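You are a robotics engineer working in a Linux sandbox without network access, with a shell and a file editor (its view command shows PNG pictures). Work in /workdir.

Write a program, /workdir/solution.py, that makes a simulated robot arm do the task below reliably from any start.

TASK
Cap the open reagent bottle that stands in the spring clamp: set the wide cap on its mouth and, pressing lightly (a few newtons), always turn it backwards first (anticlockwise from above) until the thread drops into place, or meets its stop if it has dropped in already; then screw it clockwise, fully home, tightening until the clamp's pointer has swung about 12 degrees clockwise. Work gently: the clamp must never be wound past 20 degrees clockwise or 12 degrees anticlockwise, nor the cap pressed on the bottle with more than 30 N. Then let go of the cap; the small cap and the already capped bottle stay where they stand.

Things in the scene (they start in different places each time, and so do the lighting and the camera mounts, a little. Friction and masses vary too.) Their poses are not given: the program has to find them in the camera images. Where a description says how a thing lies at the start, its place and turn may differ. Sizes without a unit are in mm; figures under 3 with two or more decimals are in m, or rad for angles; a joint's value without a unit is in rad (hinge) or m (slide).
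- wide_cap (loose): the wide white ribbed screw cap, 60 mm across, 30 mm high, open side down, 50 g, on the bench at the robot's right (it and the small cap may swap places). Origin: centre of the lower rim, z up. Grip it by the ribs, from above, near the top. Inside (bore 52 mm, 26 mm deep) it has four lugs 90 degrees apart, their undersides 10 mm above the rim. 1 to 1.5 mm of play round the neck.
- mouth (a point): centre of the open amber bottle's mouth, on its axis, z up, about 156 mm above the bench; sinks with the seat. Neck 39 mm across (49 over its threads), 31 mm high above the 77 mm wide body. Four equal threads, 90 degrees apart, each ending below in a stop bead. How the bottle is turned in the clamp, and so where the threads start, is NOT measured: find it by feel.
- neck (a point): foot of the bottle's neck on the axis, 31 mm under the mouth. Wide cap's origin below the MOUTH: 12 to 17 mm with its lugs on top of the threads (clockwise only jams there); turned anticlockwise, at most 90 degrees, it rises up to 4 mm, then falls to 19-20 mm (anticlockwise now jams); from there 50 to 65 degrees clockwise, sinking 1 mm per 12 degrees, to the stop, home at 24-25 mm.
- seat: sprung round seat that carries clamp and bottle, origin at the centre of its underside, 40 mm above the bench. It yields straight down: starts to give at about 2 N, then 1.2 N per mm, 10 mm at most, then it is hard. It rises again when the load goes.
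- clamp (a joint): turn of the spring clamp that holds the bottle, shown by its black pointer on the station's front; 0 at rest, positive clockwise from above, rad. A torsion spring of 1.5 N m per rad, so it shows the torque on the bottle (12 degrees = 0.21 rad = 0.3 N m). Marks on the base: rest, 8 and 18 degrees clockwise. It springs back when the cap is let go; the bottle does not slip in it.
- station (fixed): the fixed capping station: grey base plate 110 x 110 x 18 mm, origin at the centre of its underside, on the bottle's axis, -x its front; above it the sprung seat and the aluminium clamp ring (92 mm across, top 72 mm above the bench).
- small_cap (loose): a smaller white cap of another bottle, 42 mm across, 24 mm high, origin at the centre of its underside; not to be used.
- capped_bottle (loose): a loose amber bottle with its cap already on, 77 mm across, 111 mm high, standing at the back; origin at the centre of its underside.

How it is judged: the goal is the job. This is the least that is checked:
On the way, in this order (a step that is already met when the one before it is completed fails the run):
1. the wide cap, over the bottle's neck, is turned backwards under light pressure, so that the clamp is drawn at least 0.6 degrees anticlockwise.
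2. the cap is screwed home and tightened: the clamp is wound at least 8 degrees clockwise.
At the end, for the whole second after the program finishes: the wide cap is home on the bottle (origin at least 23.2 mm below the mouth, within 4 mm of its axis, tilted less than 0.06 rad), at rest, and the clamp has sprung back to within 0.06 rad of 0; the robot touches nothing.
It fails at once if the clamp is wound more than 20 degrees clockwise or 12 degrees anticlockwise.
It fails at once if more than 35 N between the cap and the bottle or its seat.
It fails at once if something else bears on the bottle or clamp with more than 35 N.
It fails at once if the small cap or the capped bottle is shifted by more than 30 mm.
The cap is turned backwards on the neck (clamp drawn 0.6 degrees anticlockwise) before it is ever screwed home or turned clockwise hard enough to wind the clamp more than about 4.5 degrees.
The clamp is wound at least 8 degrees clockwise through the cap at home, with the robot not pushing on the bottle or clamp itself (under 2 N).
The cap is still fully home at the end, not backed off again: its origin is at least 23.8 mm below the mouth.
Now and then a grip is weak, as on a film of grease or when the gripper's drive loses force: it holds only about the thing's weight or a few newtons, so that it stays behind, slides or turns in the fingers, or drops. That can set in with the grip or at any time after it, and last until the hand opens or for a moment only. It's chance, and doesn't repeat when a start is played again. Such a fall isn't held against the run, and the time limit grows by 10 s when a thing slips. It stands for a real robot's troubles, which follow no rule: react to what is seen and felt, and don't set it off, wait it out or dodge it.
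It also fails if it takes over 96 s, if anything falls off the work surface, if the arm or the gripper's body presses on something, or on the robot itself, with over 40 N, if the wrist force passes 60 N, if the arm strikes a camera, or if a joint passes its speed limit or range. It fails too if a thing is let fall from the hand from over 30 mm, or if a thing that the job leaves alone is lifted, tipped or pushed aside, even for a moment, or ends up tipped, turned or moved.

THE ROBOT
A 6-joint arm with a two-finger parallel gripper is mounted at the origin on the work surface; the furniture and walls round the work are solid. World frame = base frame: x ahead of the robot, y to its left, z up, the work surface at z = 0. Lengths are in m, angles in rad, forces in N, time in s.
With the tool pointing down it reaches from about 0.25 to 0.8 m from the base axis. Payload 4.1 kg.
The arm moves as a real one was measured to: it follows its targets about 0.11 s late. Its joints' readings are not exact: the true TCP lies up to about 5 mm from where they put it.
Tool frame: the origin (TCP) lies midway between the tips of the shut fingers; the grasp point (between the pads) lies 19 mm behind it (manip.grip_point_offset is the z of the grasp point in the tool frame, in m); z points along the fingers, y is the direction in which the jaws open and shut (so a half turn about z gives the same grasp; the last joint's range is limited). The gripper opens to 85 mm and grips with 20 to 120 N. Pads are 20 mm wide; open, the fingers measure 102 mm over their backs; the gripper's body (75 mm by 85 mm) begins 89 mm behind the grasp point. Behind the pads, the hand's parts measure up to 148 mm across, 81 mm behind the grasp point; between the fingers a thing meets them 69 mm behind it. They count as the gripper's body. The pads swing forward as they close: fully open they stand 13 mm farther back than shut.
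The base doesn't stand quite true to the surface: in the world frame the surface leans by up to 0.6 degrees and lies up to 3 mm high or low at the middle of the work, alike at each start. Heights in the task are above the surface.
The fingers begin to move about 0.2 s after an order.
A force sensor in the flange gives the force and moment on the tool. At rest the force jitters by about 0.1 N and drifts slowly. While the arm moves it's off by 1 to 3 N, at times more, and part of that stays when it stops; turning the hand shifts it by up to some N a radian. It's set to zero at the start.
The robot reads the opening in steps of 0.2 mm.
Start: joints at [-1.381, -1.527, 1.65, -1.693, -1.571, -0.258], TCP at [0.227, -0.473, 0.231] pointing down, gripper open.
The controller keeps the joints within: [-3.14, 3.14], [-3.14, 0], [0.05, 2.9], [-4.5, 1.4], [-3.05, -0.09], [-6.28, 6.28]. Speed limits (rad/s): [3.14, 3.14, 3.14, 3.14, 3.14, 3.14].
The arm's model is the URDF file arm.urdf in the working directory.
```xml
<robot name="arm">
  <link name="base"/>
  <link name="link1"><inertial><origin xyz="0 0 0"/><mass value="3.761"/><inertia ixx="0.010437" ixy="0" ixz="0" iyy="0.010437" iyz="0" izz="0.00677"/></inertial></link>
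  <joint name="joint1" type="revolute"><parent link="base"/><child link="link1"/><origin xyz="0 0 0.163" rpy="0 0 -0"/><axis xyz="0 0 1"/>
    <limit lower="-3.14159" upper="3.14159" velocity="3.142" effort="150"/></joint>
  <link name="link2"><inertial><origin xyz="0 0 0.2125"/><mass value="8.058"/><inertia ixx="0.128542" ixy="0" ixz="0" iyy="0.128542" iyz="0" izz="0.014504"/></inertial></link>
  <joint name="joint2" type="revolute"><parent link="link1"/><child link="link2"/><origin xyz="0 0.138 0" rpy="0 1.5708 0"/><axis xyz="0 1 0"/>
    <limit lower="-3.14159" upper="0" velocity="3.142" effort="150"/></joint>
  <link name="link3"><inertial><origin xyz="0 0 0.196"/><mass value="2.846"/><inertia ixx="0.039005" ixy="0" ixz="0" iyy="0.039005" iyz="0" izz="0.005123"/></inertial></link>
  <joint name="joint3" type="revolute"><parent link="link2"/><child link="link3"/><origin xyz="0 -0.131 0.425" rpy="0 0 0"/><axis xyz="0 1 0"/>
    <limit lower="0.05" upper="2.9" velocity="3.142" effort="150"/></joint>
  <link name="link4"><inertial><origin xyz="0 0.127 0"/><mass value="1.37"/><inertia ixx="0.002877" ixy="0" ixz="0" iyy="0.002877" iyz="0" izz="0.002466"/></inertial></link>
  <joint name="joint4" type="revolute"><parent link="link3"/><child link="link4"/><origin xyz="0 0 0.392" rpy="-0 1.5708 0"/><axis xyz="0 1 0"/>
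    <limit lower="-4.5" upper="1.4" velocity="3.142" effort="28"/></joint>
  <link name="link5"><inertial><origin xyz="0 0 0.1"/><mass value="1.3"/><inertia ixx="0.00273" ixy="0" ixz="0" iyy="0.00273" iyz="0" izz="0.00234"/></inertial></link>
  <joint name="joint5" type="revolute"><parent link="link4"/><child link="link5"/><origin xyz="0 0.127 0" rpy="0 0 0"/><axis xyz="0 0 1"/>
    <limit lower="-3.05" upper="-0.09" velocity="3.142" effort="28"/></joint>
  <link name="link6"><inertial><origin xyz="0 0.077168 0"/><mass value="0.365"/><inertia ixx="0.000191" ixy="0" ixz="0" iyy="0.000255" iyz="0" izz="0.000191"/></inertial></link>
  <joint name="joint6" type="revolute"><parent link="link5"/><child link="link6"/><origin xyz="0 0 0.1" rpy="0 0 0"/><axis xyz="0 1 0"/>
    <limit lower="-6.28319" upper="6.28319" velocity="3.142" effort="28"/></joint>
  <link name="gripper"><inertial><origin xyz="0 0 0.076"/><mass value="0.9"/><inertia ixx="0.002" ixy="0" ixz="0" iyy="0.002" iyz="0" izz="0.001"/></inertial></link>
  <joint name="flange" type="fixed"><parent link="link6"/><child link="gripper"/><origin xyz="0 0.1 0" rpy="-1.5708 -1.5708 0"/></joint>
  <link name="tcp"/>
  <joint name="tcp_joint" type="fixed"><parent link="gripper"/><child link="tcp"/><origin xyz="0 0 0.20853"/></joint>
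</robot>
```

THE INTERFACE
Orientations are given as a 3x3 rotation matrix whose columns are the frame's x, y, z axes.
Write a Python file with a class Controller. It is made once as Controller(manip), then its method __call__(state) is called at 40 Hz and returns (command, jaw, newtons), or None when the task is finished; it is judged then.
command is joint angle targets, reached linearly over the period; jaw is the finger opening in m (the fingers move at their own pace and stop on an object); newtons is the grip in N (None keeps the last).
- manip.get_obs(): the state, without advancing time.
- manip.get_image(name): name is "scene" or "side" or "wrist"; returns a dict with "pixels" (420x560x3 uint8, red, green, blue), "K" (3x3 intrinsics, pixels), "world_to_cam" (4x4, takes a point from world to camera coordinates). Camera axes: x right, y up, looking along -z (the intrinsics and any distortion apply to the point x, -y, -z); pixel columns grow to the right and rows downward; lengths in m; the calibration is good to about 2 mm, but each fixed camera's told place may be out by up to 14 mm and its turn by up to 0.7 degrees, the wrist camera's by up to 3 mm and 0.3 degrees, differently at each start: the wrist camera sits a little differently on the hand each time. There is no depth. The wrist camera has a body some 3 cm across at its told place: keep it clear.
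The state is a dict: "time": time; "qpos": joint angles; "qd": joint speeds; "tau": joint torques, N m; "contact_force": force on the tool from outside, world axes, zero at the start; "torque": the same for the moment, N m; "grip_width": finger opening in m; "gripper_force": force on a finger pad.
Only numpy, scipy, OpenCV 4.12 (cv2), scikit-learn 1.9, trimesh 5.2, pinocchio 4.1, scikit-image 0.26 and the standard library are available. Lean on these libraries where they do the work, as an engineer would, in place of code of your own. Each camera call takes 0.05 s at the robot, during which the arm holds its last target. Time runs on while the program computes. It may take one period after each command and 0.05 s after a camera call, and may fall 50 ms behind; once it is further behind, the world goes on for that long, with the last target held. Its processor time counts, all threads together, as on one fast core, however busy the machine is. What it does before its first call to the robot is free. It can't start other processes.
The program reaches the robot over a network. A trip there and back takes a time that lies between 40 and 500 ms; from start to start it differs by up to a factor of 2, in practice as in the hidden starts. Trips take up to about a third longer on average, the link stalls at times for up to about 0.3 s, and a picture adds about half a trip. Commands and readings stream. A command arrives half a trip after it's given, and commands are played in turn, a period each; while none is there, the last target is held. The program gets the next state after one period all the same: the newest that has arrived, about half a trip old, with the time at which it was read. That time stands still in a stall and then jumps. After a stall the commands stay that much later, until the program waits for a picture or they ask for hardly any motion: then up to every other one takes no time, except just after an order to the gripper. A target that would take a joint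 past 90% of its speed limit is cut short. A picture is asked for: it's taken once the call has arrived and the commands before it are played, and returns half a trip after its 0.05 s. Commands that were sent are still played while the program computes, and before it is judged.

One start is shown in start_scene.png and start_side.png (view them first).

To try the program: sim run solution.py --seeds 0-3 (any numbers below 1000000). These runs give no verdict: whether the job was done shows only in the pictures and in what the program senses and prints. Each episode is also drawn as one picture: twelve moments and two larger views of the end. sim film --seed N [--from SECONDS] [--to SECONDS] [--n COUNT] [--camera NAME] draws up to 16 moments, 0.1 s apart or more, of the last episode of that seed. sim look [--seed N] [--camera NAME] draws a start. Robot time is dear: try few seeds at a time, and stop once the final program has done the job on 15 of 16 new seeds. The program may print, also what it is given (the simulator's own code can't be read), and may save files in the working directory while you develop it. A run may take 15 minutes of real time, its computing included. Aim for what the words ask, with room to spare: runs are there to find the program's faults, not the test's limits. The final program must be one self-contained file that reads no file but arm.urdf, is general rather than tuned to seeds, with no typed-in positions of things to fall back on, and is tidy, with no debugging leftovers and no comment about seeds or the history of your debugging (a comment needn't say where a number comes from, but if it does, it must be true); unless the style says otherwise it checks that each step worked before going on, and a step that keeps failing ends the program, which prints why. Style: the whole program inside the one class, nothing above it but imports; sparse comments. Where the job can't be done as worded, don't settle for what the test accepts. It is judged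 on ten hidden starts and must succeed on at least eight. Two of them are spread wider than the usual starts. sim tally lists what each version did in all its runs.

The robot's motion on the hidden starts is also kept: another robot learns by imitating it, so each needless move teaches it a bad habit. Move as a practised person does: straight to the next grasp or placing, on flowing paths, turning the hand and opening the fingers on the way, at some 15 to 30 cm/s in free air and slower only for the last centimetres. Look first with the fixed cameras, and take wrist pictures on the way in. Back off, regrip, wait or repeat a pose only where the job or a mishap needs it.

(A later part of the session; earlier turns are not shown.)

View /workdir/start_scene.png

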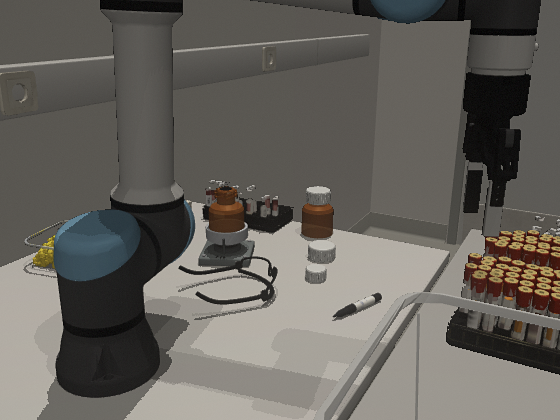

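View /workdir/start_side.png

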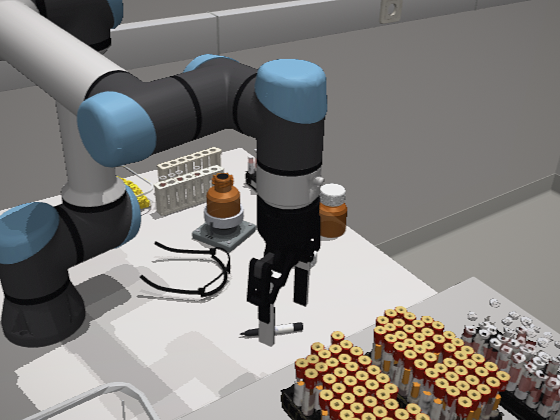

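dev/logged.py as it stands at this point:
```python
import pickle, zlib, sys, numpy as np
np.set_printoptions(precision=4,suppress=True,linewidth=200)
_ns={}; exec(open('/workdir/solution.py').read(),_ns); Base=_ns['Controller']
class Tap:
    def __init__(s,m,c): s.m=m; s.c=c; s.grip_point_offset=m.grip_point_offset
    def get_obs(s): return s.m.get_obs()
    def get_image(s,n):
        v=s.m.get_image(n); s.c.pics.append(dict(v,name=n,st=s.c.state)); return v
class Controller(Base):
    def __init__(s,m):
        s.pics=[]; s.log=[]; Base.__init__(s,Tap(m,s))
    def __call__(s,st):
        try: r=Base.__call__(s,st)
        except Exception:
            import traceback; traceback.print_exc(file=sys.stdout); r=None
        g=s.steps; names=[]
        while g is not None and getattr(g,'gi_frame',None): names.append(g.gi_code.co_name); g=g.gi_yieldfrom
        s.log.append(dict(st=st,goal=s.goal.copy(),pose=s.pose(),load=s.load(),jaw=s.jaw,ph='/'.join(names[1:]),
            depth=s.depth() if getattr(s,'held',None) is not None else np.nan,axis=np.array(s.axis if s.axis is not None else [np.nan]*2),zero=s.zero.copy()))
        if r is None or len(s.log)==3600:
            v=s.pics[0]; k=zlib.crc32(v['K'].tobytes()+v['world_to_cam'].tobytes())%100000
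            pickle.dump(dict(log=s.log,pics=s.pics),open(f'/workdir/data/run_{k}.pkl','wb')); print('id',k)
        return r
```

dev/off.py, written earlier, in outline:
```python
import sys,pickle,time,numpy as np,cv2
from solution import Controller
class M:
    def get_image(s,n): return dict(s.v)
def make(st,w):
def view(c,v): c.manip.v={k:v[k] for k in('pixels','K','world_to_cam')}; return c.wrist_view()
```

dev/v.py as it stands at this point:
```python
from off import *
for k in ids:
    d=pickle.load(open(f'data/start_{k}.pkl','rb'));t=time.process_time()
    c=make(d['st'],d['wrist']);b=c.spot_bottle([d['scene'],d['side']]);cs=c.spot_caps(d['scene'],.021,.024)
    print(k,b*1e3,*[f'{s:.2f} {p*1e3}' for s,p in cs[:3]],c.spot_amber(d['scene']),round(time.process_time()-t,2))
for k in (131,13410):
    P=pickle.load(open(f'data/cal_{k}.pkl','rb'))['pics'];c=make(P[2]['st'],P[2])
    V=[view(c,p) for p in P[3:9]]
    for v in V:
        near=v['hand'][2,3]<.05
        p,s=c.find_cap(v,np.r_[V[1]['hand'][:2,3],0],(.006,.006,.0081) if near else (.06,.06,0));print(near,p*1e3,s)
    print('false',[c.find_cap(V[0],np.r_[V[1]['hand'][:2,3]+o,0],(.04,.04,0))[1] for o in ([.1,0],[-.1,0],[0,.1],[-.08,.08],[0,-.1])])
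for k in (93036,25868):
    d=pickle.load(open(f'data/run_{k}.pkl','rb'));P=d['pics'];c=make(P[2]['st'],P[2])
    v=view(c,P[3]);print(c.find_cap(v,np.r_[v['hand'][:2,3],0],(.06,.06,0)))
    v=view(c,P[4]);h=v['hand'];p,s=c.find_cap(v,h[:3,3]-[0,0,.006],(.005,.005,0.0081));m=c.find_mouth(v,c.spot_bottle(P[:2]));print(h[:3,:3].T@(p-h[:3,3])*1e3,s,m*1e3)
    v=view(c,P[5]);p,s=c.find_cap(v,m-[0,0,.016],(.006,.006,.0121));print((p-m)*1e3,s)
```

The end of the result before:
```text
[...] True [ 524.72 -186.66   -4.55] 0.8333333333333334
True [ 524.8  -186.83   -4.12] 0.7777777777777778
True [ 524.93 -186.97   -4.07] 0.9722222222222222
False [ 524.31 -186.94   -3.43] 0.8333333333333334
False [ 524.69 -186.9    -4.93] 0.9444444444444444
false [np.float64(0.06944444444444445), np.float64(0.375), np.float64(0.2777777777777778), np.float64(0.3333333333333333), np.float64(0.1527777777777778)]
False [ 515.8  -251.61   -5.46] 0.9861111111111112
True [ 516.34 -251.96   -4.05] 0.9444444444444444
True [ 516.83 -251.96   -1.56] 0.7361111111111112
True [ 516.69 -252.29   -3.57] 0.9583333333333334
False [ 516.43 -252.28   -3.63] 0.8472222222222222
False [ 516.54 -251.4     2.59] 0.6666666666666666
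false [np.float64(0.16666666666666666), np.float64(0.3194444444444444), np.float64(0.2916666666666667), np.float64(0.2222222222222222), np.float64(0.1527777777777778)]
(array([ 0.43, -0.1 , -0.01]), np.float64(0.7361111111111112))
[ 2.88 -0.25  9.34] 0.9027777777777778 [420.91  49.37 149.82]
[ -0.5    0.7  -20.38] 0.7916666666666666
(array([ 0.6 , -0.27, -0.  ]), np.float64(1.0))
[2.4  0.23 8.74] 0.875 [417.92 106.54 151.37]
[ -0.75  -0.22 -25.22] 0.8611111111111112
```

```bash
cd /workdir; sim run dev/logged.py --seeds 0-5 | grep -v drawn;  python dev/plot.py 93036 131 25868
```

View /workdir/pics/plot.png

```text
seed 0: ran (16.94 s, 0.3 s of it while the program computed)
  peaks (forces smoothed over 0.04 s; joint_speed as a share of its limit): {'wrist_N': 15.5, 'joint_speed': 0.39}
  printed:
    cap [ 0.4277 -0.1007 -0.0052] 0.7638888888888888 1.6200714144142436
    mouth [0.4209 0.0494 0.1497] held [ 0.9211 -0.1558  3.8787] 0.875
    touch 0.00954384914726375 0.0
    back stop 88.76262260379156 0.016136664289541996
    forward stop 87.31463550264353 0.021780578963852743
    on bottle [ -0.3218   0.4201 -21.6781] 0.7361111111111112
    id 93036
seed 1: ran (18.52 s, 0.24 s of it while the program computed)
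  peaks (forces smoothed over 0.04 s; joint_speed as a share of its limit): {'wrist_N': 9.84, 'joint_speed': 0.43}
  printed:
    cap [ 0.5247 -0.1868 -0.0043] 0.8611111111111112 1.821766138497673
    The cap slipped out of the fingers
    cap [ 0.524  -0.1868 -0.0048] 0.7777777777777778 1.8361751589246156
    mouth [0.4298 0.0721 0.1515] held [-0.2141 -0.0753  5.7415] 0.9583333333333334
    touch 0.017455563133460333 0.0
    back stop 53.976063748679344 0.020575840229169584
    forward stop 86.664917763819 0.026333264127186062
    on bottle [ -0.6503   0.7853 -23.7192] 0.7916666666666666
    id 131
seed 2: ran (15.2 s, 0.25 s of it while the program computed)
  peaks (forces smoothed over 0.04 s; joint_speed as a share of its limit): {'wrist_N': 9.72, 'joint_speed': 0.45}
  printed:
    cap [ 0.6038 -0.2703 -0.003 ] 1.0 1.887034697083025
    mouth [0.4179 0.1066 0.1514] held [0.2744 0.2065 4.2367] 0.9166666666666666
    touch 0.013397711732599599 0.0
    back stop 6.130882023890217 0.017555988968219527
    forward stop 86.81273356404434 0.024014462900297268
    on bottle [  0.4973   0.1329 -21.6906] 0.9027777777777778
    id 25868
seed 3: ran (8.67 s, 0.27 s of it while the program computed)
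  peaks (forces smoothed over 0.04 s; joint_speed as a share of its limit): {'wrist_N': 1.18, 'joint_speed': 0.63}
  printed:
    cap [ 0.4462 -0.1056  0.0012] 0.4166666666666667 1.210965127379572
    cap [ 0.2924  0.0432 -0.008 ] 0.3888888888888889 0.2573570020536432
    cap [ 0.3089 -0.2867 -0.0009] 0.3194444444444444 2.3042062456553447
    Stopped: the wide cap is not to be found standing on the bench
    id 6201
seed 4: ran (17.6 s, 0.23 s of it while the program computed)
  peaks (forces smoothed over 0.04 s; joint_speed as a share of its limit): {'wrist_N': 14.12, 'joint_speed': 0.34}
  printed:
    cap [ 0.4494 -0.1482 -0.005 ] 0.9166666666666666 1.2480783720126785
    mouth [0.5081 0.1076 0.1503] held [ 0.8647 -0.0775  3.4972] 0.9583333333333334
    touch 0.009726750433158432 0.0
    back stop 81.17688660299784 0.01670646982856122
    forward stop 87.62471052307846 0.022707607085129283
    on bottle [ -2.7824  -9.9066 -41.8498] 0.7361111111111112
    id 33516
seed 5: ran (20.57 s, 0.26 s of it while the program computed)
  peaks (forces smoothed over 0.04 s; joint_speed as a share of its limit): {'wrist_N': 12.33, 'joint_speed': 0.33}
  printed:
    cap [ 0.4938 -0.0892 -0.0031] 1.0 1.5549771311852254
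    mouth [0.4877 0.0333 0.1491] held [-0.346   0.0756  6.9873] 0.9166666666666666
    touch 0.01118437303539202 0.0
    back stop 94.80068073247143 0.016952301349566656
    forward stop 86.12655878764576 0.02384583589285061
    on bottle [ -0.4152  -1.4059 -25.0242] 0.8055555555555556
    id 40032
6 run
```

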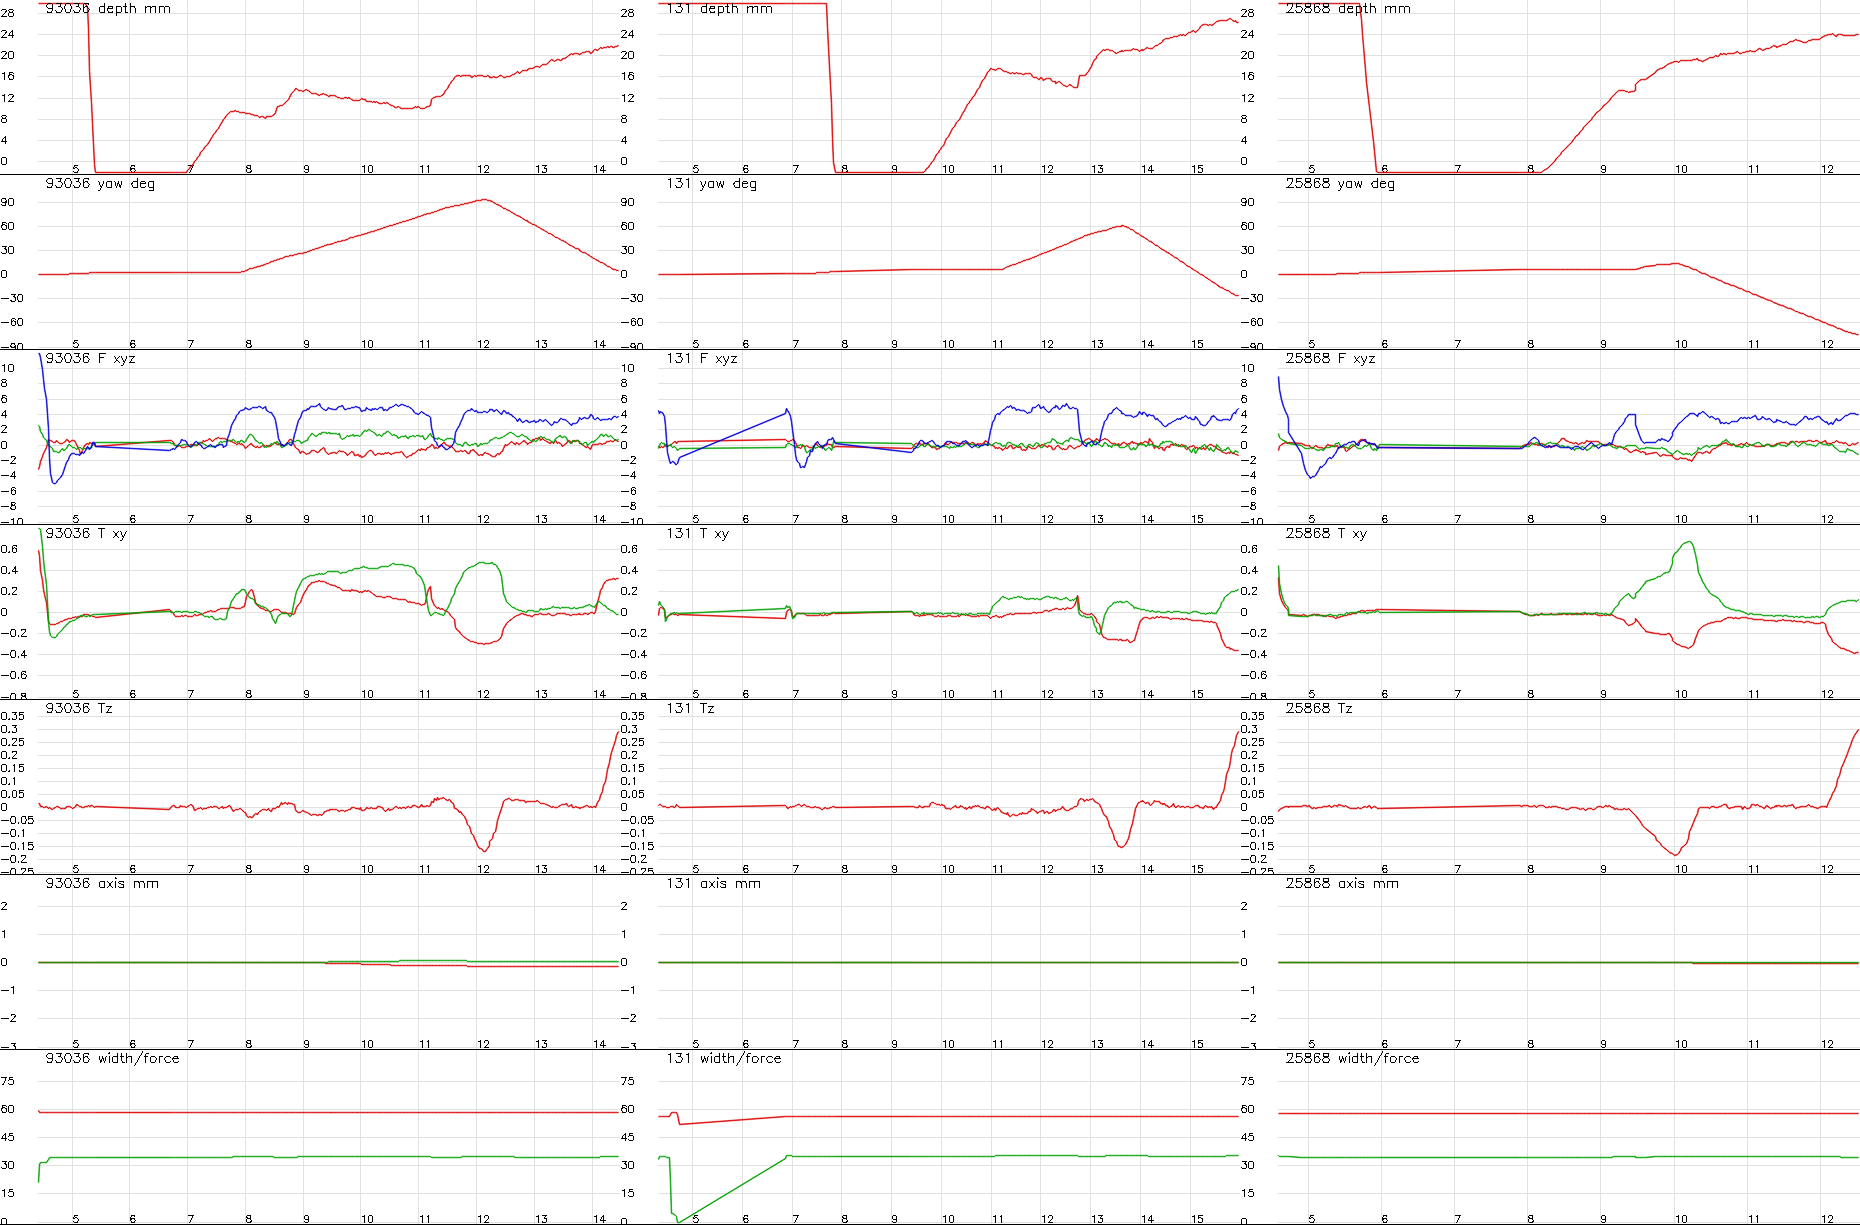

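```bash
cd /workdir; cat > dev/v.py <<'E'
from off import *
T=[]
for k in (6201,33516,93036):
    d=pickle.load(open(f'data/run_{k}.pkl','rb'));P=d['pics'];c=make(P[2]['st'],P[2])
    v=view(c,P[3]);p,s=c.find_cap(v,np.r_[v['hand'][:2,3],0],(.06,.06,0));row=[draw(c,v,c.cap_outline(v,p,True)[0]+p,75,4)]
    if k!=6201:
        v=view(c,P[4]);h=v['hand'];p,s=c.find_cap(v,h[:3,3]-[0,0,.006],(.005,.005,0.0081));m=c.find_mouth(v,c.spot_bottle(P[:2]));row.append(draw(c,v,c.cap_outline(v,p,True)[0]+p,75,4))
        v=view(c,P[5]);p,s=c.find_cap(v,m-[0,0,.016],(.006,.006,.0121));row.append(draw(c,v,c.cap_outline(v,p,True)[0]+p,75,4))
    else: row+=[cv2.resize(P[3]['pixels'][:,70:490,::-1],(600,600)),cv2.resize(cv2.cvtColor(np.clip(np.hypot(cv2.Sobel(v['grey'],-1,1,0),cv2.Sobel(v['grey'],-1,0,1))/8*60,0,255).astype(np.uint8),cv2.COLOR_GRAY2BGR)[120:270,200:350],(600,600))]
    T.append(np.hstack(row))
cv2.imwrite('pics/v.png',np.vstack(T))
for l in pickle.load(open(f'data/run_131.pkl','rb'))['log'][::2]:
    if 4.1<l['st']['time']<5.3: print(round(l['st']['time'],2),l['ph'],l['pose'][:3]*1e3,l['st']['contact_force'],round(l['st']['grip_width']*1e3,1),round(l['st']['gripper_force'],1))
E
python dev/v.py
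```

View /workdir/pics/v.png

```text
4.13 pick/grip [ 524.62 -186.74    1.01] [-5.13  8.9  -0.54] 81.5 0.0
4.18 pick/grip [ 524.63 -186.75    0.99] [-5.05  8.89 -0.35] 74.1 0.0
4.22 pick/grip [ 524.64 -186.75    0.99] [-5.1   9.03 -0.54] 67.9 0.0
4.28 pick/grip [ 524.64 -186.75    0.99] [-5.55  8.94 -0.35] 59.1 0.4
4.33 set_on_bottle/move [ 525.06 -186.99    1.53] [-5.31  9.46  4.35] 56.4 34.9
4.38 set_on_bottle/move [ 525.03 -186.99    1.5 ] [-5.1   9.37  5.9 ] 56.4 35.1
4.43 set_on_bottle/move [ 525.04 -186.99    1.52] [-5.    9.13  5.43] 56.4 35.1
4.48 set_on_bottle/move [ 524.91 -186.92    1.59] [-5.21  8.67  0.54] 56.4 34.4
4.53 set_on_bottle/move [ 524.59 -186.72    2.16] [-5.05  8.97 -1.81] 56.4 34.3
4.58 set_on_bottle/move [ 524.41 -186.59    4.32] [-4.94  8.51 -1.  ] 58.1 4.4
4.63 set_on_bottle/move [ 524.3  -186.47    8.68] [-3.88  8.8  -1.95] 58.1 4.1
4.68 set_on_bottle/move [ 524.2  -186.24   15.55] [-4.76  8.16 -2.57] 58.1 2.9
4.73 set_on_bottle/move [ 524.07 -185.76   24.97] [-4.25  8.47 -0.77] 52.1 0.0
4.78 look_for_cap/brake [ 523.82 -184.86   36.55] [-4.7   7.82 -1.97] 45.2 0.0
4.83 look_for_cap/brake [ 523.39 -183.38   49.6 ] [-4.76  8.3  -0.28] 45.0 0.0
4.88 look_for_cap/brake [ 522.7  -181.23   63.32] [-4.92  7.93 -0.31] 45.0 0.0
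4.93 look_for_cap/brake [ 521.9  -178.68   76.75] [-5.48  8.67  0.56] 45.0 0.0
4.98 pick/move [ 521.19 -176.37   88.25] [-6.2   7.47  2.36] 45.0 0.0
5.03 pick/move [ 520.64 -174.62   96.54] [-5.6   8.74  2.26] 45.6 0.0
5.08 pick/move [ 520.24 -173.6   101.22] [-5.68  9.75  1.09] 52.3 0.0
5.13 pick/move [ 519.94 -173.36  103.58] [-4.49  9.48  0.13] 59.7 0.0
5.18 pick/move [ 520.03 -174.12  105.93] [-5.49  9.34  0.08] 67.1 0.0
5.23 pick/move [ 520.55 -175.69  108.9 ] [-5.08 10.36 -0.47] 74.7 0.0
5.28 pick/move [ 521.25 -177.65  112.24] [-5.48  8.69 -0.86] 82.1 0.0
```

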